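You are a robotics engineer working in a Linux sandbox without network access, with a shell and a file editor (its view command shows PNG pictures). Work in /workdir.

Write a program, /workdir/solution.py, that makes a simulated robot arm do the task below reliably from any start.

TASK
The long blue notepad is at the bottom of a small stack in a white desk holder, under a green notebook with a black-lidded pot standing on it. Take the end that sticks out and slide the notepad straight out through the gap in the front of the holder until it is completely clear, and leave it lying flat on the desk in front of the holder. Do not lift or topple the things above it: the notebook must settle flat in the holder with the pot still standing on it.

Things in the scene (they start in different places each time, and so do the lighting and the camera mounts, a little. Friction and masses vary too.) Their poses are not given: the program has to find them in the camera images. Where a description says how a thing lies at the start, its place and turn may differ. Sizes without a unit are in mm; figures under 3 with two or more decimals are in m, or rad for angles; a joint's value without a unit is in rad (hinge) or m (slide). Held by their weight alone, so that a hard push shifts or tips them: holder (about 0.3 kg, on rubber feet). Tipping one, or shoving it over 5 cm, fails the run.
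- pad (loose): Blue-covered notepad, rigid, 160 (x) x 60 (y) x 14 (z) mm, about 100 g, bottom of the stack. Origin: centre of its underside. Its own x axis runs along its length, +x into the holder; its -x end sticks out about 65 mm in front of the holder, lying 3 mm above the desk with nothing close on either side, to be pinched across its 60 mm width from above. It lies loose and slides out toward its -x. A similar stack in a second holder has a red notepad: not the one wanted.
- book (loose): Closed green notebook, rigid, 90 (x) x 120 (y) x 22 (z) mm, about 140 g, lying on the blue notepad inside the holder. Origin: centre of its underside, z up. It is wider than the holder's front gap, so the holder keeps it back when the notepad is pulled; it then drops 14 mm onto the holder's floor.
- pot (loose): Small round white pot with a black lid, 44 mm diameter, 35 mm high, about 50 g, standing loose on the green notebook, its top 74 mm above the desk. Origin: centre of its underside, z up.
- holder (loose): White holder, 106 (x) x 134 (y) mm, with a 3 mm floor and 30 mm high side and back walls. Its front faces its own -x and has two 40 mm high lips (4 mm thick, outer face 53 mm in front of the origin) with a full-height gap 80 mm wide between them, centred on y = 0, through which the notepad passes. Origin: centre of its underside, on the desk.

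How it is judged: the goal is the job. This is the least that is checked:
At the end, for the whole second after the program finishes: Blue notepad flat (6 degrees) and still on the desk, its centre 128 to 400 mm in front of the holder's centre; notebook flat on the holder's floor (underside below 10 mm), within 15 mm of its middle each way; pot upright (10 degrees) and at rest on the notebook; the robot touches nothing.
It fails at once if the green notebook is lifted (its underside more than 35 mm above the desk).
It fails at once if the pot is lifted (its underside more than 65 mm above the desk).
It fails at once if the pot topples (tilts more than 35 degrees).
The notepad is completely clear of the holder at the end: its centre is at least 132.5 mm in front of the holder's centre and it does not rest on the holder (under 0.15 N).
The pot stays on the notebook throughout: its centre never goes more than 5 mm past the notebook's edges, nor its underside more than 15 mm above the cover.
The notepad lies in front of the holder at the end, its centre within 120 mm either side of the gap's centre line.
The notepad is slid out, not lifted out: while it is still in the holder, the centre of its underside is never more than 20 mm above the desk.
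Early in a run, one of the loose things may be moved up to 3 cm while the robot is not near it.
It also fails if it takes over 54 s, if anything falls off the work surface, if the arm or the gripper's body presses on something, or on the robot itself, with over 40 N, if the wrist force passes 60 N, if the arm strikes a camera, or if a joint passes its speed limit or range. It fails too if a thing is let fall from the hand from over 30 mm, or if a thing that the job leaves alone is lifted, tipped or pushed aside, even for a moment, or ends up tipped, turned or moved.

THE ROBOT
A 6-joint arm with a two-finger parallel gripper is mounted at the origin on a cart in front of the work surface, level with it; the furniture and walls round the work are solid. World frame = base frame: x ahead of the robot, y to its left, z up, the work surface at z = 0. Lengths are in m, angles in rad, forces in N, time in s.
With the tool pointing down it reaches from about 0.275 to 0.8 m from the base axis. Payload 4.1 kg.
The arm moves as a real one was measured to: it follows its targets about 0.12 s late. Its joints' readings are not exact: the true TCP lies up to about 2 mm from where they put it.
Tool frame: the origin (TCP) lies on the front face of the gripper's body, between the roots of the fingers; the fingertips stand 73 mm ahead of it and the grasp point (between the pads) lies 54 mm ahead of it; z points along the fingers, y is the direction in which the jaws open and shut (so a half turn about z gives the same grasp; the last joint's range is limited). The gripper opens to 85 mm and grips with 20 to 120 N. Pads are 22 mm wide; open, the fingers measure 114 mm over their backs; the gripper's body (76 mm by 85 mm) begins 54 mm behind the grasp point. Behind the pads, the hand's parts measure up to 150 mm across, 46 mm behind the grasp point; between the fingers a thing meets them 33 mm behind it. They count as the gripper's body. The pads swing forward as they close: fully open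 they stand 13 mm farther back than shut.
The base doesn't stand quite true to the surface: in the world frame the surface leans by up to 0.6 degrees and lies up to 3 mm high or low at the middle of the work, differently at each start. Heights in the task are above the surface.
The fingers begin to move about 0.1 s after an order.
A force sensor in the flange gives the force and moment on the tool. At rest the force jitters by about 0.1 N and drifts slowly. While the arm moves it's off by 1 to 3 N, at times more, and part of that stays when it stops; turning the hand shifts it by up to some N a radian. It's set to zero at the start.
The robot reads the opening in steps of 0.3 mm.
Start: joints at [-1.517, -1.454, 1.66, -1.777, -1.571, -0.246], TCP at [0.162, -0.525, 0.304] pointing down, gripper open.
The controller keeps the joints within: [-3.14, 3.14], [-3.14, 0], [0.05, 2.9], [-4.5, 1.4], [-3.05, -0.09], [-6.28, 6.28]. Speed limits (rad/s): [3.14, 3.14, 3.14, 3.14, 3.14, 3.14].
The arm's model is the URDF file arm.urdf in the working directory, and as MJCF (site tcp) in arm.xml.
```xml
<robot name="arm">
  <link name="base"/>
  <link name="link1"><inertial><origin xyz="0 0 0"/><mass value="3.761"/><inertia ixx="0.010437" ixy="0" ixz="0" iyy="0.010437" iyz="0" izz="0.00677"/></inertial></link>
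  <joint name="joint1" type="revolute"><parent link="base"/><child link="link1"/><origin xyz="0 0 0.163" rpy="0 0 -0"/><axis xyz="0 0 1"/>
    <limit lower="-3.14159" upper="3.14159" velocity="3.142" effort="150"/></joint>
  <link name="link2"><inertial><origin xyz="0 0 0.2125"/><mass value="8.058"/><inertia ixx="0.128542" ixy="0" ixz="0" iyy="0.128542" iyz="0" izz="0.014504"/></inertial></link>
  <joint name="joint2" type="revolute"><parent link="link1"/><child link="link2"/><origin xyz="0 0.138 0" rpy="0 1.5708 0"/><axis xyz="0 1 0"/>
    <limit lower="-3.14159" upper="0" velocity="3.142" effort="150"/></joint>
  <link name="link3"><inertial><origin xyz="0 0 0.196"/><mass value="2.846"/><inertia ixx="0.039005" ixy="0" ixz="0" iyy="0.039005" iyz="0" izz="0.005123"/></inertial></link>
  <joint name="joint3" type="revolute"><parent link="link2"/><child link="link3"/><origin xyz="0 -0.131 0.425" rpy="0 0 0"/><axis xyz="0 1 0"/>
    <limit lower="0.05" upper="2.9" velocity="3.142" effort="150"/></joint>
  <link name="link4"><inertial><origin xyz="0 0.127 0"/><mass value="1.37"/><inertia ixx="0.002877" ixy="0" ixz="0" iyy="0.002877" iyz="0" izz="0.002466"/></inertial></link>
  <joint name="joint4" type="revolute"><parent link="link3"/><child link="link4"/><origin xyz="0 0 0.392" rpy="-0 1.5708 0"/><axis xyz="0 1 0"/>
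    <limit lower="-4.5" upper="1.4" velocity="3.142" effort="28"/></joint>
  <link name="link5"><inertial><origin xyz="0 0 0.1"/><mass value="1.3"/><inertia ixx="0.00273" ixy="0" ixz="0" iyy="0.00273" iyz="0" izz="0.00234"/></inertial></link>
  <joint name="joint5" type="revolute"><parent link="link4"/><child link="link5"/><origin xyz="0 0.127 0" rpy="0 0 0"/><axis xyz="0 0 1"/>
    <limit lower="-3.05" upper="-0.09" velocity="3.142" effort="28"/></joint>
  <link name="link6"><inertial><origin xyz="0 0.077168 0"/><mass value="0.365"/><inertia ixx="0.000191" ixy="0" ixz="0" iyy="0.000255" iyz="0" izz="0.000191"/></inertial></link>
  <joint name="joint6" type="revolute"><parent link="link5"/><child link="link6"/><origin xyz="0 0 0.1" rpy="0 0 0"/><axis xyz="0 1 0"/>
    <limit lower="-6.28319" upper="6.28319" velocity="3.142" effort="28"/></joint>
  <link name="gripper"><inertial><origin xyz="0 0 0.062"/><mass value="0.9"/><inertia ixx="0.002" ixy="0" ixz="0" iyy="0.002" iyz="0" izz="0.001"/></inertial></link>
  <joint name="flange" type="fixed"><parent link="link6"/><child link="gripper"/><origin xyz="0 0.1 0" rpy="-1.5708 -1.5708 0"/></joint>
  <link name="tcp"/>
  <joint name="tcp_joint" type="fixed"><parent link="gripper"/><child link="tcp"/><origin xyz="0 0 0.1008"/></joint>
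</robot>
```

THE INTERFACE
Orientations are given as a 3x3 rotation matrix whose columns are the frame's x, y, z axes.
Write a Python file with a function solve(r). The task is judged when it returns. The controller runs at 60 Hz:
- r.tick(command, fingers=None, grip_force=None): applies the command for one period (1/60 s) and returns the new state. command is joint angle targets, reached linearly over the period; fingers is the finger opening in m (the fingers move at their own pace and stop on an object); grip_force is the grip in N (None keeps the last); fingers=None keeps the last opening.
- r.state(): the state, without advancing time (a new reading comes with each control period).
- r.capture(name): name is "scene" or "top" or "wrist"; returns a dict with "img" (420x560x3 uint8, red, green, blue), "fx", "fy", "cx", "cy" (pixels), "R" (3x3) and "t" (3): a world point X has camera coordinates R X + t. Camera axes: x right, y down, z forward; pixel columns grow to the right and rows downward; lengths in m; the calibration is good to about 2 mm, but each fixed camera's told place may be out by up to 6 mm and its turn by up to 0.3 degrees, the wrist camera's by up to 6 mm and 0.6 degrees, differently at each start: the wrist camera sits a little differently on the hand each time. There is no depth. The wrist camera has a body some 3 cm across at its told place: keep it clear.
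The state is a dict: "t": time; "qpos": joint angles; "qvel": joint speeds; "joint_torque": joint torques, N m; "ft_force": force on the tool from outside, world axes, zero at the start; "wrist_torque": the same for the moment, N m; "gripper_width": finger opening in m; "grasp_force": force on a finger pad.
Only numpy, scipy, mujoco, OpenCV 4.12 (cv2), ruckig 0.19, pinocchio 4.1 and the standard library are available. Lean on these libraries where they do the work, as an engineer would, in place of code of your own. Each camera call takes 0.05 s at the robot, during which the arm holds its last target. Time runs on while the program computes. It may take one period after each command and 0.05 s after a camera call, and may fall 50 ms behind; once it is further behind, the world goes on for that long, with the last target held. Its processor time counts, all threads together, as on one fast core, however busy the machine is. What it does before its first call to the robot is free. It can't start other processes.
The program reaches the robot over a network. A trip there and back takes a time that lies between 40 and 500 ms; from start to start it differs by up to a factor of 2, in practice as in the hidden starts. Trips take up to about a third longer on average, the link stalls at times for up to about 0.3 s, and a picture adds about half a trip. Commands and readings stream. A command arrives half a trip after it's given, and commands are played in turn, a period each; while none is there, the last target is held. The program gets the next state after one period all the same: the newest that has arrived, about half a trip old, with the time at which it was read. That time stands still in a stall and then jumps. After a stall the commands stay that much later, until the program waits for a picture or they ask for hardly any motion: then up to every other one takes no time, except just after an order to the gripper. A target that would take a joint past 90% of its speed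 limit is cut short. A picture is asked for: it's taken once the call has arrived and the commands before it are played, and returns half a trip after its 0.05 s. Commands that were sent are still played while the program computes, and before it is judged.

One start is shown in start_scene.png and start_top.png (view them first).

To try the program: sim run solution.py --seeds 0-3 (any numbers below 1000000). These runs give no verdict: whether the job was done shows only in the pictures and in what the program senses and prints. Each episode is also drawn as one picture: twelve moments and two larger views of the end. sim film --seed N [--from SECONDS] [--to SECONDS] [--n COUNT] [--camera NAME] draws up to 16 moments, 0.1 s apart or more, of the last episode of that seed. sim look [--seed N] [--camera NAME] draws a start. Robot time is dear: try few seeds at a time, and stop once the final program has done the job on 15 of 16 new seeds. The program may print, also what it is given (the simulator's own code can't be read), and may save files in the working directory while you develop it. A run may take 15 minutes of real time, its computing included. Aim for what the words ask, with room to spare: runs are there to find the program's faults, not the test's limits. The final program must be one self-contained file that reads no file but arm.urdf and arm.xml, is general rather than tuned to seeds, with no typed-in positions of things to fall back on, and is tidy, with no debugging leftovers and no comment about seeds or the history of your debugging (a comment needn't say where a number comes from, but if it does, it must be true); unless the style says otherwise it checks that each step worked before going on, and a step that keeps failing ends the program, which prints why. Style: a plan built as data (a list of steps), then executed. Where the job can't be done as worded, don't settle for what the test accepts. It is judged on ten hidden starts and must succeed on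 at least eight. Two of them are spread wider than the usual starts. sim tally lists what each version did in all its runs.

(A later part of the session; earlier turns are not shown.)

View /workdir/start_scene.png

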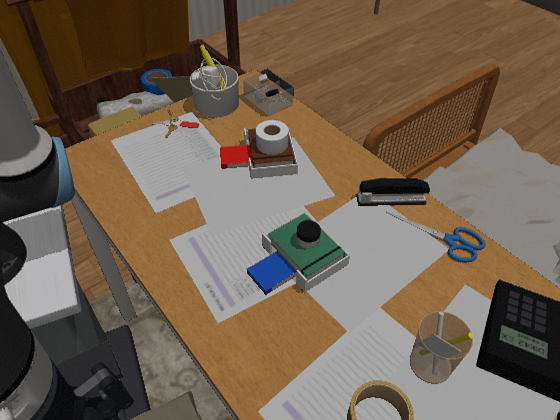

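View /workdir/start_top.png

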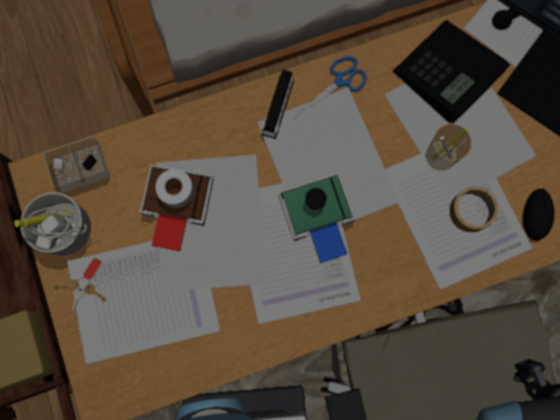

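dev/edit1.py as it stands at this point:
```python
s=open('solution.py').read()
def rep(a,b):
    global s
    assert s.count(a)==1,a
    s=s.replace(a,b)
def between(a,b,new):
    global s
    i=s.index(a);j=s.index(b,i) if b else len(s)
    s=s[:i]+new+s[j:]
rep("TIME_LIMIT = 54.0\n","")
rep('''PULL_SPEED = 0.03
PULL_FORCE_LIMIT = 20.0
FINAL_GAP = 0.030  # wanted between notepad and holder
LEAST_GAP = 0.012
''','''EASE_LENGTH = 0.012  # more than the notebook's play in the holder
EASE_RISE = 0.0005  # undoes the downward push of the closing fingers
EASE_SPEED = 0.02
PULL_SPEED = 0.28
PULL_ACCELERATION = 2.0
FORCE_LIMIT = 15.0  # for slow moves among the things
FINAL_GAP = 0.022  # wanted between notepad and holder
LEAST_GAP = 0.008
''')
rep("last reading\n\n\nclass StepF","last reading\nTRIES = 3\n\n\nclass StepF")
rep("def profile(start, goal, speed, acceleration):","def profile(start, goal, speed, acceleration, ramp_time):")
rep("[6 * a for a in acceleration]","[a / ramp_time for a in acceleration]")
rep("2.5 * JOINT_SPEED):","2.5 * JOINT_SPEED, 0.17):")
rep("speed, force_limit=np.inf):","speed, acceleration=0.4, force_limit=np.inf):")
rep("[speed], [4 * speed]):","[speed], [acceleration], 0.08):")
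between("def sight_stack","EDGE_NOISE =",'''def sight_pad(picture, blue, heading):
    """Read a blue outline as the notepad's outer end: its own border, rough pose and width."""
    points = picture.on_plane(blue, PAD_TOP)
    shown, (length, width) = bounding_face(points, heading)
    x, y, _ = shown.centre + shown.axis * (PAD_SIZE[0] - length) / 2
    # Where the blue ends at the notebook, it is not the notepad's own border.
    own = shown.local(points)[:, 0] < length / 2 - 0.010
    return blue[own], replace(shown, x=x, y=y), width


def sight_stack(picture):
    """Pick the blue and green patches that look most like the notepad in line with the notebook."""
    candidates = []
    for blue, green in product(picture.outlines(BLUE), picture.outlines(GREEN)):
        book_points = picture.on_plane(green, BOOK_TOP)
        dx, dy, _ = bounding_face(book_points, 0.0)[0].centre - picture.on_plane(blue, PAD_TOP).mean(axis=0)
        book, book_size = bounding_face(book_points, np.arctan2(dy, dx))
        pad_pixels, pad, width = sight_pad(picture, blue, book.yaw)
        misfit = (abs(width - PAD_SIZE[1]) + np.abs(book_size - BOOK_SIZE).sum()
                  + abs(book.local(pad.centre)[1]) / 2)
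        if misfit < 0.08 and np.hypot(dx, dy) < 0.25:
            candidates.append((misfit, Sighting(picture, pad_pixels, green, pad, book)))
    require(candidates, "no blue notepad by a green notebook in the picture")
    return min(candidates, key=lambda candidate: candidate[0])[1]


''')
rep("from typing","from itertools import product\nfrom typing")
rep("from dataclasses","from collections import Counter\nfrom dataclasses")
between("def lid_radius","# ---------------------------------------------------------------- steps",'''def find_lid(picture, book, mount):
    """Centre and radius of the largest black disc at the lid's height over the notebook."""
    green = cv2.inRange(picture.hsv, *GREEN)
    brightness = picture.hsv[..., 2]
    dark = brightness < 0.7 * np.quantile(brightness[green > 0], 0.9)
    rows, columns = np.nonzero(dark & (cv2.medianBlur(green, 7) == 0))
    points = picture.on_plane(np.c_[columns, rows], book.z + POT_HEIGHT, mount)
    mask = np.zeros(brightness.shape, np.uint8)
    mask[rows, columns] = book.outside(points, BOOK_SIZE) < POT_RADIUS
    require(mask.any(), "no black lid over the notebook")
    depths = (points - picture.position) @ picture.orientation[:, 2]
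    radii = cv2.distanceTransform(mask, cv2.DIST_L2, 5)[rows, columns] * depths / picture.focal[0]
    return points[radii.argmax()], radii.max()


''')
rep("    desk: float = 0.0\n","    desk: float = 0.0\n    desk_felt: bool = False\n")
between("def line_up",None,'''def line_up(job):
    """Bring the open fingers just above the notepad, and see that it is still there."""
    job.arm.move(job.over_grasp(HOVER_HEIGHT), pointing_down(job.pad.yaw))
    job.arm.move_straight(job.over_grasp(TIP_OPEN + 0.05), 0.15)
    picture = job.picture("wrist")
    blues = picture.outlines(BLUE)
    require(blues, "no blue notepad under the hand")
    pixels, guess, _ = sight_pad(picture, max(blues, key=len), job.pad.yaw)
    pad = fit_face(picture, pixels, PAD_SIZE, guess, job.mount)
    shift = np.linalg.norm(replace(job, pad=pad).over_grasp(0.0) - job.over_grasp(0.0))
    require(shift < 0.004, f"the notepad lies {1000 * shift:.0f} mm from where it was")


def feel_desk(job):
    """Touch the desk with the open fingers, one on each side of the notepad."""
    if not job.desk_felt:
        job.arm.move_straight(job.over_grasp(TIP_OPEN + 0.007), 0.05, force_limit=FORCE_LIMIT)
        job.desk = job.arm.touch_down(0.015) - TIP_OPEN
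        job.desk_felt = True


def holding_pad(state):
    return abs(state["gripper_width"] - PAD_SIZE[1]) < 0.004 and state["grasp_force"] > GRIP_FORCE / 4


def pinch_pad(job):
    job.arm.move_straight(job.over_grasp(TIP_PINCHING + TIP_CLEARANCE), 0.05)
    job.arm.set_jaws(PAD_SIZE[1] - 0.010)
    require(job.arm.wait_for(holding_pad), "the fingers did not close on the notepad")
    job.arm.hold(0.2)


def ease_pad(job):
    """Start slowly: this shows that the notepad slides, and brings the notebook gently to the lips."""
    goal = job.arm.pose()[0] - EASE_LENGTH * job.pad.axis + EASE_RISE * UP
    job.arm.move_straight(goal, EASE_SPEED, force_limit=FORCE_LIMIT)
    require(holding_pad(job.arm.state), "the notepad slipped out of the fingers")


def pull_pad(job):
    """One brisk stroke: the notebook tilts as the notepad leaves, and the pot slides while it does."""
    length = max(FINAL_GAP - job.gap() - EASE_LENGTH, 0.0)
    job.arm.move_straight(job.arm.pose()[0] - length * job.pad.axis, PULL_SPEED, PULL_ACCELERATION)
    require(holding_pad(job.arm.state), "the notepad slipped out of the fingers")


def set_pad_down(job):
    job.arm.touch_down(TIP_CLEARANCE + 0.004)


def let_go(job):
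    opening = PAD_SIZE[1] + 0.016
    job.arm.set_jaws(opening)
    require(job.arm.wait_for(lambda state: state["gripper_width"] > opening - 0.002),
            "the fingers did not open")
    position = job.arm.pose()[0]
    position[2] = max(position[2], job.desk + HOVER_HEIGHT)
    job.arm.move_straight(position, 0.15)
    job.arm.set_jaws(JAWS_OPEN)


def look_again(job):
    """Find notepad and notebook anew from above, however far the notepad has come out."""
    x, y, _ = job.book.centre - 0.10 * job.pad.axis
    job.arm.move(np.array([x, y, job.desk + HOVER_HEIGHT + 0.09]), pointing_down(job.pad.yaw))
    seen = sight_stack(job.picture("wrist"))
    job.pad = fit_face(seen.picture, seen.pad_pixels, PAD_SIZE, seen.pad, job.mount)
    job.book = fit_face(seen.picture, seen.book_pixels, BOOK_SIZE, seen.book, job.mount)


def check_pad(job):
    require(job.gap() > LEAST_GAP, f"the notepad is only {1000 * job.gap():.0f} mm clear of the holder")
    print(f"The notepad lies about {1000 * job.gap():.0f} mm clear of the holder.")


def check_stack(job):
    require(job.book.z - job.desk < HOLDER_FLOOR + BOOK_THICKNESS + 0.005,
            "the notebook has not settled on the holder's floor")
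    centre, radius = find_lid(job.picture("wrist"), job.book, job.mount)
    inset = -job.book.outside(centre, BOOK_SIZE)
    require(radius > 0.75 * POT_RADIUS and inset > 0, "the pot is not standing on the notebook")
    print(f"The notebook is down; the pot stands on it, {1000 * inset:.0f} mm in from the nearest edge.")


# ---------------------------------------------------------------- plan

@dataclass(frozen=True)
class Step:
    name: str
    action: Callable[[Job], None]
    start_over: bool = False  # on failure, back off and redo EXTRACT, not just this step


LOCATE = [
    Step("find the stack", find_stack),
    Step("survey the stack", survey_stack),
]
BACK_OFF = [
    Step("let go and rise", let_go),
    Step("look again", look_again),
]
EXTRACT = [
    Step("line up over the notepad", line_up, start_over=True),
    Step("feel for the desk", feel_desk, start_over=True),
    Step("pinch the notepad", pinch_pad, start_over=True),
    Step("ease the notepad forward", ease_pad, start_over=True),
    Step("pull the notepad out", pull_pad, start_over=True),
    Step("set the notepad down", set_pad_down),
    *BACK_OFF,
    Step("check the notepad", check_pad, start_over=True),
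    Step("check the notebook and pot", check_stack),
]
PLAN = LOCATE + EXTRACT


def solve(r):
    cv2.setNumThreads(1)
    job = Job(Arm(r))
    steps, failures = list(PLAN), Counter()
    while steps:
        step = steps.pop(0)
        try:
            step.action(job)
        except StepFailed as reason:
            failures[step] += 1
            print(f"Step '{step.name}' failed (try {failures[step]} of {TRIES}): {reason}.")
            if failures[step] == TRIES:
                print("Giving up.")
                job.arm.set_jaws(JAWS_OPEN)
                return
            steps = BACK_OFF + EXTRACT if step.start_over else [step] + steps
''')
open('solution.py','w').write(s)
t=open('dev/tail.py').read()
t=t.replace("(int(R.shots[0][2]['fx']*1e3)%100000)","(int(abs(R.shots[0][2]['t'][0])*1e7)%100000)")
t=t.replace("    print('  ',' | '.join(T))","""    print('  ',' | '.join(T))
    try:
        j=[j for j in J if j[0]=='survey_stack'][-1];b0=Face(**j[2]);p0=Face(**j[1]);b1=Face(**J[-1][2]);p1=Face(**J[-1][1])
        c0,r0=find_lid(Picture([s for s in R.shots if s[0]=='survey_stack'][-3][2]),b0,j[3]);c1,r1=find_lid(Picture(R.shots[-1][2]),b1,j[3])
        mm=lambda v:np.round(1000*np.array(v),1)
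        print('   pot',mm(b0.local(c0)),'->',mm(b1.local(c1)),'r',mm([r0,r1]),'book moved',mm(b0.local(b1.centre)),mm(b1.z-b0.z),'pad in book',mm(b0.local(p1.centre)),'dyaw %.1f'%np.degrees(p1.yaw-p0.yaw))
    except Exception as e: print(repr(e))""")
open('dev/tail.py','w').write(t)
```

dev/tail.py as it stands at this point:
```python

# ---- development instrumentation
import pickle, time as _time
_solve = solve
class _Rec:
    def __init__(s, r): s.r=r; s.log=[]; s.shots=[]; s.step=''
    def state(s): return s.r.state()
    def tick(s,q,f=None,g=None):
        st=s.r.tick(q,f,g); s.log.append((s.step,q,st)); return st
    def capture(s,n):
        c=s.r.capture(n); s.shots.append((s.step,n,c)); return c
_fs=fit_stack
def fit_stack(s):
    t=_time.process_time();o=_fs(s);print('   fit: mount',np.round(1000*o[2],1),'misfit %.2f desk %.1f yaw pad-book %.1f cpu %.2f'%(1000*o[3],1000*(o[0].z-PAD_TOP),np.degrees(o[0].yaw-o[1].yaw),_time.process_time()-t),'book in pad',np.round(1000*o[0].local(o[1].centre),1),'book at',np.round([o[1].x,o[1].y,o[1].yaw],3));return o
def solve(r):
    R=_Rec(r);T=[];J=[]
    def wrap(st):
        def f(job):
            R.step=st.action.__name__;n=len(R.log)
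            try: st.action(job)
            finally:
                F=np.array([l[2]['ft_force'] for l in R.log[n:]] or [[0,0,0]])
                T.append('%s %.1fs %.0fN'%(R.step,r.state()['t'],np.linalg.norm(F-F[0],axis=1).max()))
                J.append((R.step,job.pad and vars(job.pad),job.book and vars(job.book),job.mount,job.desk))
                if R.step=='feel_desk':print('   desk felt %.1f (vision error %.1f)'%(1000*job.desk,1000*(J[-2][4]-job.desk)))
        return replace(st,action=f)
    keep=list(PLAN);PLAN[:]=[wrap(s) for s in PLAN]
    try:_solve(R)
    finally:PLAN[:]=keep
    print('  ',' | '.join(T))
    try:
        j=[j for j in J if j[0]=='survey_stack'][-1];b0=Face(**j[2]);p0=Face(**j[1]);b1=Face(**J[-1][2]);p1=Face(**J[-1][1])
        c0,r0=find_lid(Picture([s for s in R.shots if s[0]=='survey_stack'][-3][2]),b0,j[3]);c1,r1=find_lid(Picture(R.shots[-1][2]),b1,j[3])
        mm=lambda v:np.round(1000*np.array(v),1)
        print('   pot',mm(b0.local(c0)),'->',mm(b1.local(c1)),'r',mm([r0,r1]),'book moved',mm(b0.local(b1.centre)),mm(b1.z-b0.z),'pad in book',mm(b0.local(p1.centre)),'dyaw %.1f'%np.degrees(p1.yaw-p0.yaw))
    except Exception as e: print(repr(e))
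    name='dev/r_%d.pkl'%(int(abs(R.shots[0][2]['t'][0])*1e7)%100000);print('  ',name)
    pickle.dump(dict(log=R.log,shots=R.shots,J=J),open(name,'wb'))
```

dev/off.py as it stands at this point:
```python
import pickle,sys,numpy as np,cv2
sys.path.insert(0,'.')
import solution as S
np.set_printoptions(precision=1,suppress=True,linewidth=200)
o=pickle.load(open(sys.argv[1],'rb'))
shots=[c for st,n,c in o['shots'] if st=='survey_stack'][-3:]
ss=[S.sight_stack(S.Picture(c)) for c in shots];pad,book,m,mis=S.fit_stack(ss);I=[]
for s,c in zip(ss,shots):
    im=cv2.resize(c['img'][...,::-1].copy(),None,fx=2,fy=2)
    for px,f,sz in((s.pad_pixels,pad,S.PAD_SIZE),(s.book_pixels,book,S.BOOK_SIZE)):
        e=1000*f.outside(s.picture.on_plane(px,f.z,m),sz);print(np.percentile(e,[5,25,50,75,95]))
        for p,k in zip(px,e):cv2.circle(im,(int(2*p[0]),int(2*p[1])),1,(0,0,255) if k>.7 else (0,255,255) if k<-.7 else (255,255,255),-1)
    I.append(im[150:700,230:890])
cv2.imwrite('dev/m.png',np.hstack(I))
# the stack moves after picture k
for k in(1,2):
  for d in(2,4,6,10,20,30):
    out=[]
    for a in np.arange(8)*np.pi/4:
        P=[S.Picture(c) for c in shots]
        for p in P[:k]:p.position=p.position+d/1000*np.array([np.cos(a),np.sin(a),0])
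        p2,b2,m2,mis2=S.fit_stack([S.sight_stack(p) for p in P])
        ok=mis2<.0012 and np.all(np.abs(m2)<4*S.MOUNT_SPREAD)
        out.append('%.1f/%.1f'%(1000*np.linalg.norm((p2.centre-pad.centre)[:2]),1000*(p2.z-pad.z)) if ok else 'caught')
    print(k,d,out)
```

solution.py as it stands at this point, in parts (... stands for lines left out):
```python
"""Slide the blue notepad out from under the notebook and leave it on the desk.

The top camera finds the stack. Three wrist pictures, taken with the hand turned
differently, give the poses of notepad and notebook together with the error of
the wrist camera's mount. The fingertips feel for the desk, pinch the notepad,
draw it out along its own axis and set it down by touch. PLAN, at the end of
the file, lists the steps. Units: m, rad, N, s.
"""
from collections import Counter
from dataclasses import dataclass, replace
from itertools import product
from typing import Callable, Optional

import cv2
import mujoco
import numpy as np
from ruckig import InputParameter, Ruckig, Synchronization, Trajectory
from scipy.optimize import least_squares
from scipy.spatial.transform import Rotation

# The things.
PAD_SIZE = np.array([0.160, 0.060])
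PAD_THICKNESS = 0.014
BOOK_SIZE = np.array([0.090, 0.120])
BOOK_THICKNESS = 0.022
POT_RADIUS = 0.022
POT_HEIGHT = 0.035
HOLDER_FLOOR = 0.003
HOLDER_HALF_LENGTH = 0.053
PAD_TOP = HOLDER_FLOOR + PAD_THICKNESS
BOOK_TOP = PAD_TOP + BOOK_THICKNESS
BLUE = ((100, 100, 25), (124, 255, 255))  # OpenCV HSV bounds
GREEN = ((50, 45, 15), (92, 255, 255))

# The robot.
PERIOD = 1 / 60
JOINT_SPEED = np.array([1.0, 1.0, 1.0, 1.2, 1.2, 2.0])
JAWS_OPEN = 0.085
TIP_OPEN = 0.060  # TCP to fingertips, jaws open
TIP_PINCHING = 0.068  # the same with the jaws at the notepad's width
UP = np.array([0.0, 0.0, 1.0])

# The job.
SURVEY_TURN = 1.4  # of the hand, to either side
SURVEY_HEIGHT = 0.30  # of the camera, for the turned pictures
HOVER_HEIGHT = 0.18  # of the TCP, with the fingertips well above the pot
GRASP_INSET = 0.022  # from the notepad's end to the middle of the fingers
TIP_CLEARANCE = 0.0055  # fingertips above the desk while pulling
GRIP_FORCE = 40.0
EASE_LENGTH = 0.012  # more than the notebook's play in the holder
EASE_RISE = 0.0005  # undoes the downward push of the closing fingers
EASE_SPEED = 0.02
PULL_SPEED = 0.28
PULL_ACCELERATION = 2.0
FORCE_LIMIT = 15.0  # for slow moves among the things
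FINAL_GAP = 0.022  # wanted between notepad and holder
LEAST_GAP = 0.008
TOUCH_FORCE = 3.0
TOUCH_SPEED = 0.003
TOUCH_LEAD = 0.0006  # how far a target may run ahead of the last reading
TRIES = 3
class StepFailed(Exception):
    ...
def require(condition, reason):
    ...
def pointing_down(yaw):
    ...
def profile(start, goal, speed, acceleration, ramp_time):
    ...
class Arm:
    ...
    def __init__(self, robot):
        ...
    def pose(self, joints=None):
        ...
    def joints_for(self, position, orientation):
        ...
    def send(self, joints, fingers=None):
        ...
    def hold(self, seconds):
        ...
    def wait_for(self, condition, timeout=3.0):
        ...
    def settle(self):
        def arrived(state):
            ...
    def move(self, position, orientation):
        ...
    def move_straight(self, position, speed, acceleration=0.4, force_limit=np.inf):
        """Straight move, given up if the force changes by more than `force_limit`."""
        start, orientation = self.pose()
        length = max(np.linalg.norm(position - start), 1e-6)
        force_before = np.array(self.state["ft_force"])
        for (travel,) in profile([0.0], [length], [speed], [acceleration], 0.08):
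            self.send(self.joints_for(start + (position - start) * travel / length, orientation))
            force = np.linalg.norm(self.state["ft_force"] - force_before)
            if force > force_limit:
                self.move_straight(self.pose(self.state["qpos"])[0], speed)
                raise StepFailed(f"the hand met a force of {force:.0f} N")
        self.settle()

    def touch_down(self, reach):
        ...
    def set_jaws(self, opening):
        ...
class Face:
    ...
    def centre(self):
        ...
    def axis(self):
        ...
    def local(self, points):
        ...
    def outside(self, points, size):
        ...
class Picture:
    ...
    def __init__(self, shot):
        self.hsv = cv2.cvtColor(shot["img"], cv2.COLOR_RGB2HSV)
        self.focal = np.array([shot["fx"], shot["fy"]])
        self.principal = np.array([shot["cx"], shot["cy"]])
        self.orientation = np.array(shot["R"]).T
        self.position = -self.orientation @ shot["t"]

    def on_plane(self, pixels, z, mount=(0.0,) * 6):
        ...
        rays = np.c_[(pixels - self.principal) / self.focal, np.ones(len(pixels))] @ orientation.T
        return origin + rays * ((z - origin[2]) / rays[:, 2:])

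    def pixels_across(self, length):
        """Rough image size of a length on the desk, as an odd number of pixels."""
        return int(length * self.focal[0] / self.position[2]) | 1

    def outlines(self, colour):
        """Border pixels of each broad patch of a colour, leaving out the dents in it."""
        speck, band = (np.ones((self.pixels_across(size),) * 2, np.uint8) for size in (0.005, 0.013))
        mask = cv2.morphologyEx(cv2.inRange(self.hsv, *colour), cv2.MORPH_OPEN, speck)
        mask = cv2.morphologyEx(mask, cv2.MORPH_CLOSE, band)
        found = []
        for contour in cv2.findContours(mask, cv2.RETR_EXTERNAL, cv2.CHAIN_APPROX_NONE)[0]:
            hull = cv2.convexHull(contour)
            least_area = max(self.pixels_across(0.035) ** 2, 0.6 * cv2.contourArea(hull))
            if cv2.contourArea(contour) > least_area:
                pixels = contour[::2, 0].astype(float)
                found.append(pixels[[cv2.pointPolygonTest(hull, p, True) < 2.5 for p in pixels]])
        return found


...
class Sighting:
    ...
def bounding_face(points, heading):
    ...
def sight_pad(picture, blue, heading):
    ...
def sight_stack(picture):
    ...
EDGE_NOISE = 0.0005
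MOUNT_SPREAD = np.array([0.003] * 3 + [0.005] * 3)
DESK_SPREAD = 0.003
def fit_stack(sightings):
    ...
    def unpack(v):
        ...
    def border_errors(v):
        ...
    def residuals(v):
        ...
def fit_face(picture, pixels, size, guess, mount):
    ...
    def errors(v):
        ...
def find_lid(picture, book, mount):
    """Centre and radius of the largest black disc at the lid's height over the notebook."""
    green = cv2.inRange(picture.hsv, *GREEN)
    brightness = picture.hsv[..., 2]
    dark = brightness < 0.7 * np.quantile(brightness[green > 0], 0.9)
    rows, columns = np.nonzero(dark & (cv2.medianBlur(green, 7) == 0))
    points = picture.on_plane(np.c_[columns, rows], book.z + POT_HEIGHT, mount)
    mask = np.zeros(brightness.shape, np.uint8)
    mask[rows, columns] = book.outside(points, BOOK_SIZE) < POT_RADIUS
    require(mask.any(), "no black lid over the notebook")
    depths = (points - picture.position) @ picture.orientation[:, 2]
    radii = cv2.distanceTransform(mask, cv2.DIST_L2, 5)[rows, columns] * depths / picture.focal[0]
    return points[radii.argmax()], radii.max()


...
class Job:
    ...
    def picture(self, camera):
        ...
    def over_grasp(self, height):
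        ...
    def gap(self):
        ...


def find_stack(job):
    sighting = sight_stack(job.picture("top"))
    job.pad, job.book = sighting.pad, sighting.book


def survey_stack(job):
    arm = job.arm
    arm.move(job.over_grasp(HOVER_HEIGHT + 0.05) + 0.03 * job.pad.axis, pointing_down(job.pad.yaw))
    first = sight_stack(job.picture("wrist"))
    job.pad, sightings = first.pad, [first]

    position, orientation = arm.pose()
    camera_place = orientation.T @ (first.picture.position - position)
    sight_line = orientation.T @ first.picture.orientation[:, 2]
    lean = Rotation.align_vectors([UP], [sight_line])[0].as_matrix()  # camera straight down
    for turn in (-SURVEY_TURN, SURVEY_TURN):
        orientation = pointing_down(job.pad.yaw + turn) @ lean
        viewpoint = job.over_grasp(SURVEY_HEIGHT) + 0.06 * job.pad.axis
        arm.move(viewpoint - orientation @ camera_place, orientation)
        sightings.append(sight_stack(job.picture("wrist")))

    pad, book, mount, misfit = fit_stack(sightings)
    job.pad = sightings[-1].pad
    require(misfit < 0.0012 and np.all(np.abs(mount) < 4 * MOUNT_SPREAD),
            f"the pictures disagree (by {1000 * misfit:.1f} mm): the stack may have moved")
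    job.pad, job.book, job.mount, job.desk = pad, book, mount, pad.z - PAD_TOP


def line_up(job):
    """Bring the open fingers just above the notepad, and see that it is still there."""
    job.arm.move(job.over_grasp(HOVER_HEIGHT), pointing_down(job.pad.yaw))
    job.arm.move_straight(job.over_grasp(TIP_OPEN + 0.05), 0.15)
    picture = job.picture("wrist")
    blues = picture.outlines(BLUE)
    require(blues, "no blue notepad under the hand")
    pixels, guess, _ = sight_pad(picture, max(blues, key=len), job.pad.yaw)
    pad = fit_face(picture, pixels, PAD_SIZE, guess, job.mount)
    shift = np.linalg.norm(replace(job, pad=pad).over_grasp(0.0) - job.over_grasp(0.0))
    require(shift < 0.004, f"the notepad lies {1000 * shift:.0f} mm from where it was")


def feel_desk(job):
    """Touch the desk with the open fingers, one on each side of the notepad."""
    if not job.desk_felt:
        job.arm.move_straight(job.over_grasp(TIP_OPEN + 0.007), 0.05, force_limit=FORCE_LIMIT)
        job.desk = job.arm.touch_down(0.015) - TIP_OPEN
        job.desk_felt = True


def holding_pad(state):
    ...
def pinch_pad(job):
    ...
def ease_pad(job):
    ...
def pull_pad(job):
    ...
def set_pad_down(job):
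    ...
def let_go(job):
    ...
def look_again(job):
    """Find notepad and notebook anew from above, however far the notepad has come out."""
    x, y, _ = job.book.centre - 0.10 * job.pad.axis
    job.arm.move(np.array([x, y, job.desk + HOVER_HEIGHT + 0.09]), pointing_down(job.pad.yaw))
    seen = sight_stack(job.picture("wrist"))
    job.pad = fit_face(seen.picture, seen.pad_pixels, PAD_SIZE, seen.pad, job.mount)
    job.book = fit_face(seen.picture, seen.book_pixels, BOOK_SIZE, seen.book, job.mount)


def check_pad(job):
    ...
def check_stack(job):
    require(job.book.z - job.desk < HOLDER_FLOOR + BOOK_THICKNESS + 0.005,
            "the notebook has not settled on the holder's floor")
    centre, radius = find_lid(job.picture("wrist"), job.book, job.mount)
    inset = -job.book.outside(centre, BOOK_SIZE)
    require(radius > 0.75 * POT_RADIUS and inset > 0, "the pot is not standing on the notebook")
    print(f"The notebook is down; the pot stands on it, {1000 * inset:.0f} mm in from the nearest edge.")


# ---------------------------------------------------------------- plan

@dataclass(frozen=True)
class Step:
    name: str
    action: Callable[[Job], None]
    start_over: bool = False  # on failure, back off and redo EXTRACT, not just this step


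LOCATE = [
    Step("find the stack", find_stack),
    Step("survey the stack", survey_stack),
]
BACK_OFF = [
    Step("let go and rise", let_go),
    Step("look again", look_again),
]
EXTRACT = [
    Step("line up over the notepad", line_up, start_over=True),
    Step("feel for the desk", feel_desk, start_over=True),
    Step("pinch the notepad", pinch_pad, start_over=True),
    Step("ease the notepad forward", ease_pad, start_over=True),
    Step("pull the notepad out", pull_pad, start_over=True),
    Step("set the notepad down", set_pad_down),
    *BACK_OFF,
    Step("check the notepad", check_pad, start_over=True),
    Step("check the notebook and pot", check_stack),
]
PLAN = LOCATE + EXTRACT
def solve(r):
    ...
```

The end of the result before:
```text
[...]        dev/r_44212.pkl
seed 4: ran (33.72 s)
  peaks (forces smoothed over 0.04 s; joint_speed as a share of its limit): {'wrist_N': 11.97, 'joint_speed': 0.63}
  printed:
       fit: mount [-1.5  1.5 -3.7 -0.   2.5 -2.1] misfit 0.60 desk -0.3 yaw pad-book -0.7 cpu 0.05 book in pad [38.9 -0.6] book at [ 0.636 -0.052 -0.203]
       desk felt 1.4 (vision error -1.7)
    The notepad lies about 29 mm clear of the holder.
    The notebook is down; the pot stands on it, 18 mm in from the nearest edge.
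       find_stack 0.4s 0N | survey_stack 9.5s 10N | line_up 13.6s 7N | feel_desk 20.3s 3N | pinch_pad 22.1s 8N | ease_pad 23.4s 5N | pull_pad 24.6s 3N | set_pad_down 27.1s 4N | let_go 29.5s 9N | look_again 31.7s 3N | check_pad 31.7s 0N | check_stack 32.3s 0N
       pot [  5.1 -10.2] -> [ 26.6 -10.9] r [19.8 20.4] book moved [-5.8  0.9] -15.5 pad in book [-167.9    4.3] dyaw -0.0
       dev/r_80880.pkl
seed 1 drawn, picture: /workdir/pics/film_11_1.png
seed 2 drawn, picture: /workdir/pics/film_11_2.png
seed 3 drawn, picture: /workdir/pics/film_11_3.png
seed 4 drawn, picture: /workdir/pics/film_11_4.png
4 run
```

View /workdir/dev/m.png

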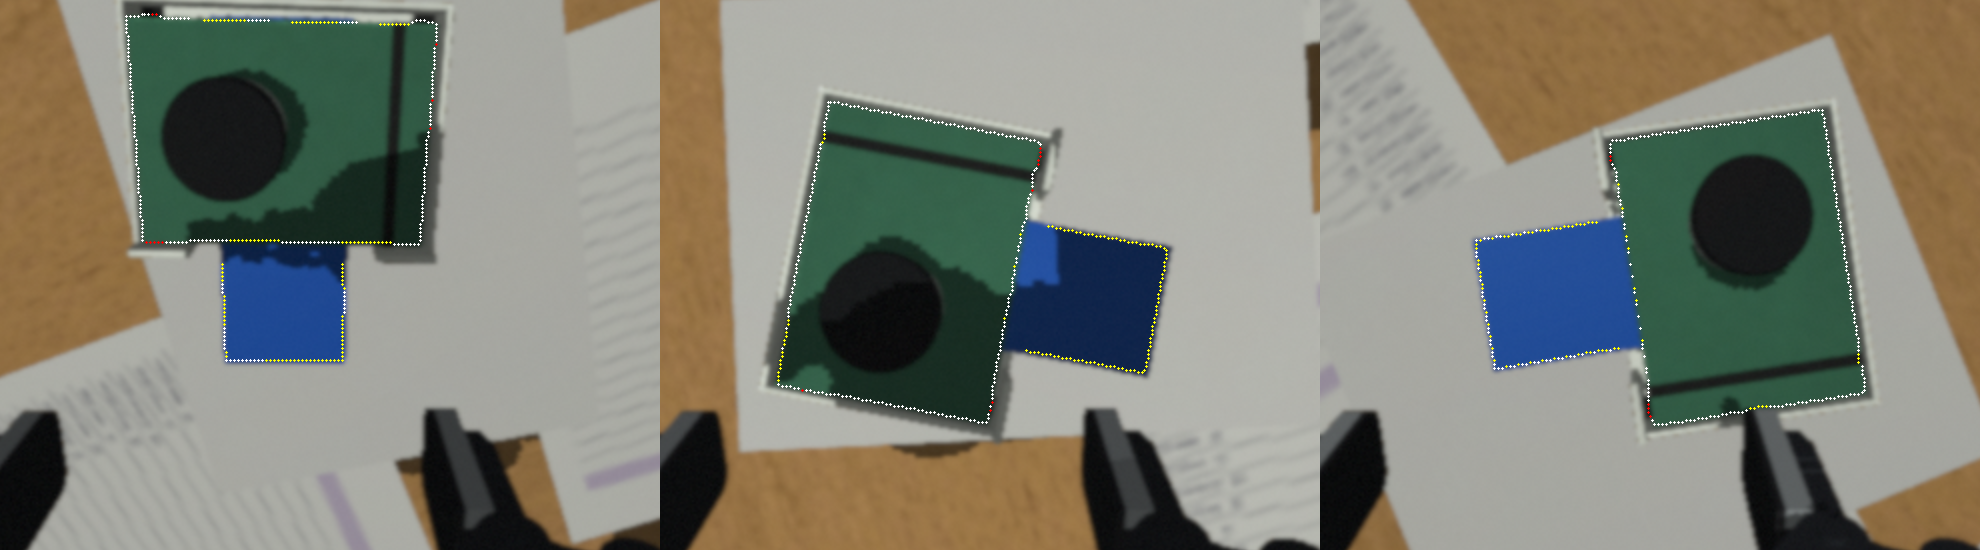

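```bash
cd /workdir; cat > dev/edit2.py <<'E'
exec(open('dev/edit1.py').read().split('rep("TIME_LIMIT')[0])
rep('''BLUE = ((100, 100, 25), (124, 255, 255))  # OpenCV HSV bounds
GREEN = ((50, 45, 15), (92, 255, 255))
''','''Colour = namedtuple("Colour", "channel hsv_low hsv_high")
BLUE = Colour(2, (100, 100, 25), (124, 255, 255))
GREEN = Colour(1, (50, 45, 15), (92, 255, 255))
''')
rep("import Counter","import Counter, namedtuple")
rep("from scipy.optimize","from scipy.ndimage import map_coordinates\nfrom scipy.optimize")
rep('''        self.hsv = cv2.cvtColor(shot["img"], cv2.COLOR_RGB2HSV)''','''        self.rgb = shot["img"]
        self.hsv = cv2.cvtColor(self.rgb, cv2.COLOR_RGB2HSV)''')
rep('''    def outlines(''','''    def mask(self, colour):
        return cv2.inRange(self.hsv, colour.hsv_low, colour.hsv_high)

    def sharpen(self, contour, colour):
        """Move each point of an outer contour to where the colour fades fastest across it."""
        along = np.roll(contour, -3, axis=0) - np.roll(contour, 3, axis=0)
        outward = along[:, ::-1] * [-1, 1] / np.linalg.norm(along, axis=1, keepdims=True).clip(1)
        offsets = np.arange(-3.0, 4.1, 0.5)
        u, v = np.moveaxis(contour[:, None] + offsets[:, None] * outward[:, None], 2, 0)
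        samples = [map_coordinates(self.rgb[..., c], [v, u], float, order=1, mode="nearest") for c in range(3)]
        fade = -np.gradient(samples[colour.channel] - np.mean(samples, axis=0), axis=1)
        weights = (fade - 0.3 * fade.max(axis=1, keepdims=True)).clip(1e-9)
        return contour + outward * (weights @ offsets / weights.sum(axis=1))[:, None]

    def outlines(''')
rep("cv2.inRange(self.hsv, *colour)","self.mask(colour)")
rep("cv2.inRange(picture.hsv, *GREEN)","picture.mask(GREEN)")
rep("pixels = contour[::2, 0].astype(float)","pixels = self.sharpen(contour[:, 0], colour)[::2]")
open('solution.py','w').write(s)
E
python dev/edit2.py; cat > dev/off2.py <<'E'
import pickle,sys,numpy as np,cv2,glob
sys.path.insert(0,'.')
import solution as S
np.set_printoptions(precision=1,suppress=True,linewidth=200)
for f in sorted(glob.glob('dev/r_*.pkl')):
    o=pickle.load(open(f,'rb'))
    shots=[c for st,n,c in o['shots'] if st=='survey_stack'][-4:]
    ss=[S.sight_stack(S.Picture(c)) for c in shots];pad,book,m,mis=S.fit_stack(ss)
    desk=o['J'][-1][4]
    bl=[np.median(pad.outside(s.picture.on_plane(s.pad_pixels,pad.z,m),S.PAD_SIZE)) for s in ss]+[np.median(book.outside(s.picture.on_plane(s.book_pixels,book.z,m),S.BOOK_SIZE)) for s in ss]
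    top=S.sight_stack(S.Picture(o['shots'][0][2]))
    e=S.sight_stack(S.Picture(o['shots'][-1][2]));p=S.fit_face(e.picture,e.pad_pixels,S.PAD_SIZE,e.pad,m);b=S.fit_face(e.picture,e.book_pixels,S.BOOK_SIZE,e.book,m)
    P=S.Picture([c for st,n,c in o['shots'] if st=='line_up'][0]);px,g,_=S.sight_pad(P,max(P.outlines(S.BLUE),key=len),pad.yaw);l=S.fit_face(P,px,S.PAD_SIZE,g,m)
    print(f,'mis %.2f zerr %.1f'%(1000*mis,1000*(pad.z-.017-desk)),1000*m,'bleed',1000*np.array(bl),'top',1000*pad.local(top.pad.centre),'lineup',1000*pad.local(l.centre),'end z',1000*np.array([p.z-desk-.014,b.z-desk-.025]),'gap %.1f'%(1000*S.Job(None,p,b).gap()))
class R:
    def state(s):return o['log'][0][2]
a=S.Arm(R());L=[(s['t'],pad.local(a.pose(s['qpos'])[0])[0]) for st,q,s in o['log'] if st=='pull_pad'];L=np.unique(np.array(L),axis=0)[::2]
print(np.c_[1000*(L[1:,1]+.058),1000*np.diff(L[:,1])/np.diff(L[:,0])].T.round())
E
python dev/off2.py
```

```text
dev/r_44212.pkl mis 0.86 zerr 0.2 [-1.1 -1.1  1.4 -0.1  1.1 -4.4] bleed [-0.8 -0.4 -0.4  0.1  0.2  0.1] top [-0.4 -5. ] lineup [-1.3  0.3] end z [-14.3  -0.2] gap 25.3
dev/r_45008.pkl mis 0.34 zerr -0.7 [-2.2 -3.8 -1.1  2.9 -1.2 -5.7] bleed [-0.3 -0.3 -0.3 -0.3 -0.2 -0.3] top [4.2 2.2] lineup [-1.8  0. ] end z [-7.9 -1.9] gap 20.6
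dev/r_58475.pkl mis 0.28 zerr -1.9 [ 2.1 -2.7  0.7  2.9  3.7 -3.5] bleed [ 0.3  0.3  0.3 -0.1 -0.2 -0.2] top [-3.9  8.8] lineup [-0.1 -0.1] end z [ 0.6 -2.1] gap 16.4
dev/r_60197.pkl mis 0.53 zerr -0.5 [-3.1 -3.4 -0.9  3.4  4.8  0.2] bleed [-0.3 -0.8 -0.2  0.1  0.2  0.1] top [5.4 0.9] lineup [-1.1 -0.1] end z [-5.6  0.1] gap 31.3
dev/r_80880.pkl mis 0.38 zerr -1.2 [-1.5  1.7 -4.3  1.   2.4 -2.6] bleed [-0.5 -0.5 -0.3 -0.1 -0.  -0.1] top [-5.1 -0.9] lineup [-1.2  0.3] end z [-9.5 -2.2] gap 23.2
[[ -12.  -12.  -12.  -12.  -12.  -12.  -12.  -12.  -12.  -12.  -12.  -12.  -12.  -12.  -13.  -14.  -17.  -21.  -26.  -34.  -42.  -50.  -59.  -68.  -77.  -88.  -96. -103. -108. -111. -113. -114.
  -115. -115. -116. -116.]
 [  -1.   -1.   -0.   -0.    0.    0.    0.   -0.    0.    0.   -0.   -2.   -4.   -6.  -20.  -46.  -90. -134. -176. -214. -241. -258. -267. -274. -275. -264. -237. -196. -147.  -98.  -61.  -36.
   -21.  -10.   -8.   -5.]]
```

```bash
cd /workdir; cat > dev/edit3.py <<'E'
exec(open('dev/edit1.py').read().split('rep("TIME_LIMIT')[0])
rep('''        samples = [map_coordinates(self.rgb[..., c], [v, u], float, order=1, mode="nearest") for c in range(3)]
''','''        samples = [map_coordinates(self.light[..., c], [v, u], order=1, mode="nearest") for c in range(3)]
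''')
rep('''        self.rgb = shot["img"]
        self.hsv = cv2.cvtColor(self.rgb, cv2.COLOR_RGB2HSV)''','''        self.light = cv2.LUT(shot["img"], np.linspace(0, 1, 256) ** GAMMA)
        self.hsv = cv2.cvtColor(shot["img"], cv2.COLOR_RGB2HSV)''')
rep("UP = np","GAMMA = 2.2  # assumed for the cameras\nUP = np")
open('solution.py','w').write(s)
E
python dev/edit3.py; python dev/off2.py | head -5
```

```text
dev/r_44212.pkl mis 0.33 zerr -0.0 [-1.5 -0.7  1.7  2.   3.1 -3. ] bleed [-0.  -0.1 -0.   0.1  0.2  0.1] top [-0.3 -5.1] lineup [-0.1 -0.1] end z [-1.   2.1] gap 17.5
dev/r_45008.pkl mis 0.29 zerr -1.1 [-2.1 -3.6 -2.9  3.5 -1.6 -4.6] bleed [0.1 0.1 0.1 0.2 0.3 0.2] top [5.  3.1] lineup [ 0.2 -0.3] end z [-2.   0.8] gap 18.4
dev/r_58475.pkl mis 0.22 zerr -1.2 [ 2.5 -2.7 -1.7  3.   2.6 -2. ] bleed [0.3 0.4 0.5 0.2 0.3 0.3] top [-3.2  9.2] lineup [ 0.6 -0.3] end z [2.4 2.5] gap 16.9
dev/r_60197.pkl mis 0.24 zerr -0.7 [-2.8 -3.5 -0.8  3.1  3.6 -0.8] bleed [0.1 0.1 0.2 0.2 0.4 0.1] top [5.3 1.1] lineup [ 0.4 -0.9] end z [-0.6  1.9] gap 27.6
dev/r_80880.pkl mis 0.29 zerr -1.0 [-1.2  1.9 -5.   1.8  1.1 -0.1] bleed [-0.1 -0.1 -0.1 -0.1  0.1  0. ] top [-4.6 -0.8] lineup [ 0.  -0.1] end z [-3.  -0.5] gap 19.2
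```

```bash
cd /workdir; cat > dev/edit4.py <<'E'
exec(open('dev/edit1.py').read().split('rep("TIME_LIMIT')[0])
between("def survey_stack","def line_up",'''def survey_stack(job):
    """Look from above, turned to each side, and from above again to show that nothing has moved."""
    def sight_from(position, orientation):
        job.arm.move(position, orientation)
        return sight_stack(job.picture("wrist"))

    def sight_from_above():
        return sight_from(job.over_grasp(VIEW_HEIGHT) + 0.03 * job.pad.axis, pointing_down(job.pad.yaw))

    first = sight_from_above()
    job.pad, sightings = first.pad, [first]
    position, orientation = job.arm.pose()
    camera_place = orientation.T @ (first.picture.position - position)
    sight_line = orientation.T @ first.picture.orientation[:, 2]
    lean = Rotation.align_vectors([UP], [sight_line])[0].as_matrix()  # camera straight down
    for turn in (-SURVEY_TURN, SURVEY_TURN):
        orientation = pointing_down(job.pad.yaw + turn) @ lean
        viewpoint = job.over_grasp(SURVEY_HEIGHT) + 0.06 * job.pad.axis
        sightings.append(sight_from(viewpoint - orientation @ camera_place, orientation))
    sightings.append(sight_from_above())
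    job.pad = sightings[-1].pad

    pad, book, mount, misfit = fit_stack(sightings)
    require(misfit < 0.0008 and np.all(np.abs(mount) < 4 * MOUNT_SPREAD),
            f"the pictures disagree (by {1000 * misfit:.1f} mm), so the stack may have moved")
    job.pad, job.book, job.mount, job.desk = pad, book, mount, pad.z - PAD_TOP


''')
rep('''    job.arm.move(job.over_grasp(HOVER_HEIGHT), pointing_down(job.pad.yaw))
    job.arm.move_straight(job.over_grasp(TIP_OPEN + 0.05), 0.15)
''','''    job.arm.move(job.over_grasp(TIP_OPEN + 0.05), pointing_down(job.pad.yaw))
''')
rep("HOVER_HEIGHT = 0.18  # of the TCP, with the fingertips well above the pot","VIEW_HEIGHT = 0.23  # of the TCP, for the others\nSAFE_HEIGHT = 0.18  # of the TCP, with the fingertips well above the pot")
rep("job.desk + HOVER_HEIGHT + 0.09","job.desk + VIEW_HEIGHT + 0.04")
rep("HOVER_HEIGHT","SAFE_HEIGHT")
rep("GRASP_INSET = 0.022","GRASP_INSET = 0.018")
rep("PULL_SPEED = 0.28\nPULL_ACCELERATION = 2.0","PULL_SPEED = 0.40\nPULL_ACCELERATION = 3.5")
rep("[acceleration], 0.08)","[acceleration], 0.06)")
rep("TIP_OPEN + 0.007","TIP_OPEN + 0.006")
rep("Three wrist","Four wrist")
open('solution.py','w').write(s)
E
python dev/edit4.py; sed -i "s/=='survey_stack'\]\[-3\]\[2\]/=='survey_stack'][-1][2]/" dev/tail.py; cat solution.py dev/tail.py > dev/dbg.py; sim run dev/dbg.py --seeds 3-8
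sed -i 's/\[-3:\]/[-4:]/; s/in(1,2)/in(1,2,3)/; s/\.0012/.0008/; s/(2,4,6,10,20,30)/(1,2,3,5,30)/' dev/off.py; python dev/off.py dev/r_44212.pkl | tail -15
```

```text
seed 3: ran (31.24 s, 0.06 s of it while the program computed)
  peaks (forces smoothed over 0.04 s; joint_speed as a share of its limit): {'wrist_N': 10.91, 'joint_speed': 0.63}
  printed:
       fit: mount [-1.5 -0.6  1.7  2.7  2.8 -3.2] misfit 0.31 desk -5.0 yaw pad-book 0.2 cpu 0.06 book in pad [41.1  0.8] book at [ 0.609 -0.218  0.032]
       desk felt -4.7 (vision error -0.2)
    The notepad lies about 18 mm clear of the holder.
    The notebook is down; the pot stands on it, 28 mm in from the nearest edge.
       find_stack 0.3s 0N | survey_stack 10.5s 5N | line_up 12.3s 2N | feel_desk 18.4s 5N | pinch_pad 20.1s 7N | ease_pad 21.1s 6N | pull_pad 22.1s 3N | set_pad_down 25.3s 6N | let_go 27.4s 7N | look_again 29.3s 3N | check_pad 29.3s 0N | check_stack 29.8s 0N
       pot [  4.  -24.1] -> [ 16.6 -23.5] r [20.7 20.3] book moved [-4.2 -0.5] -11.2 pad in book [-155.1   -0.9] dyaw -0.0
       dev/r_44212.pkl
seed 4: ran (33.78 s, 0.05 s of it while the program computed)
  peaks (forces smoothed over 0.04 s; joint_speed as a share of its limit): {'wrist_N': 12.82, 'joint_speed': 0.63}
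  printed:
       fit: mount [-1.1  1.9 -5.2  1.8  0.6 -0.3] misfit 0.32 desk 0.2 yaw pad-book -0.7 cpu 0.06 book in pad [39.6 -0.6] book at [ 0.637 -0.052 -0.202]
       desk felt 1.5 (vision error -1.3)
    The notepad lies about 18 mm clear of the holder.
    The notebook is down; the pot stands on it, 26 mm in from the nearest edge.
       find_stack 0.4s 0N | survey_stack 12.1s 10N | line_up 14.2s 3N | feel_desk 20.4s 5N | pinch_pad 22.3s 8N | ease_pad 23.5s 5N | pull_pad 24.6s 4N | set_pad_down 27.1s 4N | let_go 29.6s 10N | look_again 31.7s 3N | check_pad 31.7s 0N | check_stack 32.3s 0N
       pot [  4.9 -10.7] -> [18.5 -9.9] r [19.7 19.8] book moved [-5.5 -0.1] -13.0 pad in book [-156.2    3. ] dyaw -0.2
       dev/r_80880.pkl
seed 5: ran (31.59 s)
  peaks (forces smoothed over 0.04 s; joint_speed as a share of its limit): {'wrist_N': 15.34, 'joint_speed': 0.63}
  printed:
       fit: mount [-2.7  3.8 -2.4 -1.8 -0.2 -6.8] misfit 0.30 desk -3.9 yaw pad-book 0.3 cpu 0.08 book in pad [37.  -0.3] book at [ 0.527 -0.202 -0.116]
       desk felt -2.6 (vision error -1.3)
    The notepad lies about 17 mm clear of the holder.
    The notebook is down; the pot stands on it, 38 mm in from the nearest edge.
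       find_stack 0.5s 0N | survey_stack 11.3s 11N | line_up 13.2s 3N | feel_desk 18.7s 5N | pinch_pad 20.5s 11N | ease_pad 21.7s 5N | pull_pad 22.8s 5N | set_pad_down 25.4s 5N | let_go 27.7s 11N | look_again 29.6s 2N | check_pad 29.6s 0N | check_stack 30.2s 0N
       pot [-3.4 17.8] -> [ 7.3 18.1] r [20.1 20.2] book moved [-6.1 -0.3] -13.5 pad in book [-155.6   -0.3] dyaw -0.4
       dev/r_34915.pkl
seed 6: ran (29.99 s, 0.05 s of it while the program computed)
  peaks (forces smoothed over 0.04 s; joint_speed as a share of its limit): {'wrist_N': 15.5, 'joint_speed': 0.63}
  printed:
       fit: mount [-2.8 -1.5  2.3  3.   1.5 -1.5] misfit 0.27 desk 0.3 yaw pad-book -0.6 cpu 0.08 book in pad [43.7  3.3] book at [ 0.588  0.077 -0.077]
       desk felt 1.8 (vision error -1.5)
    The notepad lies about 16 mm clear of the holder.
    The notebook is down; the pot stands on it, 29 mm in from the nearest edge.
       find_stack 0.3s 0N | survey_stack 11.1s 12N | line_up 13.0s 3N | feel_desk 18.1s 4N | pinch_pad 19.8s 11N | ease_pad 21.1s 4N | pull_pad 22.1s 5N | set_pad_down 24.1s 5N | let_go 26.2s 7N | look_again 28.1s 2N | check_pad 28.1s 0N | check_stack 28.5s 0N
       pot [1.6 9.5] -> [15.8 11.2] r [20.6 20.3] book moved [-6.   0.4] -12.7 pad in book [-155.3   -1.1] dyaw -0.1
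       dev/r_37457.pkl
seed 7: ran (34.75 s)
  peaks (forces smoothed over 0.04 s; joint_speed as a share of its limit): {'wrist_N': 11.29, 'joint_speed': 0.63}
  printed:
       fit: mount [ 0.6 -1.1 -0.1  3.2 -1.2 -0.8] misfit 0.32 desk -1.8 yaw pad-book -1.0 cpu 0.07 book in pad [38.4  0.8] book at [ 0.646 -0.24  -0.13 ]
       desk felt -0.8 (vision error -1.0)
    The notepad lies about 18 mm clear of the holder.
    The notebook is down; the pot stands on it, 36 mm in from the nearest edge.
       find_stack 0.5s 0N | survey_stack 12.0s 8N | line_up 14.1s 3N | feel_desk 20.4s 4N | pinch_pad 22.2s 7N | ease_pad 23.6s 5N | pull_pad 24.7s 5N | set_pad_down 28.1s 5N | let_go 30.4s 6N | look_again 32.7s 2N | check_pad 32.7s 0N | check_stack 33.3s 0N
       pot [-2.1 12.8] -> [ 8.8 13. ] r [20.6 20. ] book moved [-4.  -0.3] -12.7 pad in book [-154.6    1.7] dyaw -0.1
       dev/r_63375.pkl
seed 8: ran (36.73 s, 0.05 s of it while the program computed)
  peaks (forces smoothed over 0.04 s; joint_speed as a share of its limit): {'wrist_N': 14.8, 'joint_speed': 0.63}
  printed:
       fit: mount [ 0.1 -2.2  0.4  1.1  0.4 -6.3] misfit 0.56 desk -3.6 yaw pad-book -0.5 cpu 0.07 book in pad [37.5  2.2] book at [0.606 0.07  0.131]
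       desk felt -1.8 (vision error -1.8)
    The notepad lies about 19 mm clear of the holder.
    The notebook is down; the pot stands on it, 36 mm in from the nearest edge.
       find_stack 0.5s 0N | survey_stack 13.2s 16N | line_up 15.4s 3N | feel_desk 21.8s 5N | pinch_pad 23.8s 10N | ease_pad 25.1s 5N | pull_pad 26.3s 4N | set_pad_down 29.7s 5N | let_go 32.2s 9N | look_again 34.5s 2N | check_pad 34.5s 0N | check_stack 35.2s 0N
       pot [ -8.3 -22.6] -> [  8.7 -21.1] r [20.7 20.8] book moved [-3.1 -1.3] -11.4 pad in book [-155.    -0.8] dyaw 0.0
       dev/r_58024.pkl
seed 3 drawn, picture: /workdir/pics/film_17_3.png
seed 4 drawn, picture: /workdir/pics/film_17_4.png
seed 5 drawn, picture: /workdir/pics/film_17_5.png
seed 6 drawn, picture: /workdir/pics/film_17_6.png
seed 7 drawn, picture: /workdir/pics/film_17_7.png
seed 8 drawn, picture: /workdir/pics/film_17_8.png
6 run
1 1 ['0.0/-1.0', '0.2/-0.5', 'caught', '0.2/1.3', '0.0/1.6', '0.2/0.8', 'caught', '0.2/-0.9']
1 2 ['caught', 'caught', 'caught', 'caught', 'caught', 'caught', 'caught', 'caught']
1 3 ['caught', 'caught', 'caught', 'caught', 'caught', 'caught', 'caught', 'caught']
1 5 ['caught', 'caught', 'caught', 'caught', 'caught', 'caught', 'caught', 'caught']
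1 30 ['caught', 'caught', 'caught', 'caught', 'caught', 'caught', 'caught', 'caught']
2 1 ['0.3/0.3', '0.5/-0.4', '0.6/-0.8', '0.4/-0.4', '0.3/0.6', '0.4/0.9', '0.6/1.2', '0.5/0.9']
2 2 ['caught', 'caught', 'caught', 'caught', 'caught', 'caught', 'caught', 'caught']
2 3 ['caught', 'caught', 'caught', 'caught', 'caught', 'caught', 'caught', 'caught']
2 5 ['caught', 'caught', 'caught', 'caught', 'caught', 'caught', 'caught', 'caught']
2 30 ['caught', 'caught', 'caught', 'caught', 'caught', 'caught', 'caught', 'caught']
3 1 ['1.0/1.6', '1.0/1.4', 'caught', '1.0/-0.7', '1.0/-0.7', '0.9/-0.8', '1.0/0.1', '1.1/1.2']
3 2 ['caught', 'caught', 'caught', 'caught', 'caught', 'caught', 'caught', 'caught']
3 3 ['caught', 'caught', 'caught', 'caught', 'caught', 'caught', 'caught', 'caught']
3 5 ['caught', 'caught', 'caught', 'caught', 'caught', 'caught', 'caught', 'caught']
3 30 ['caught', 'caught', 'caught', 'caught', 'caught', 'caught', 'caught', 'caught']
```

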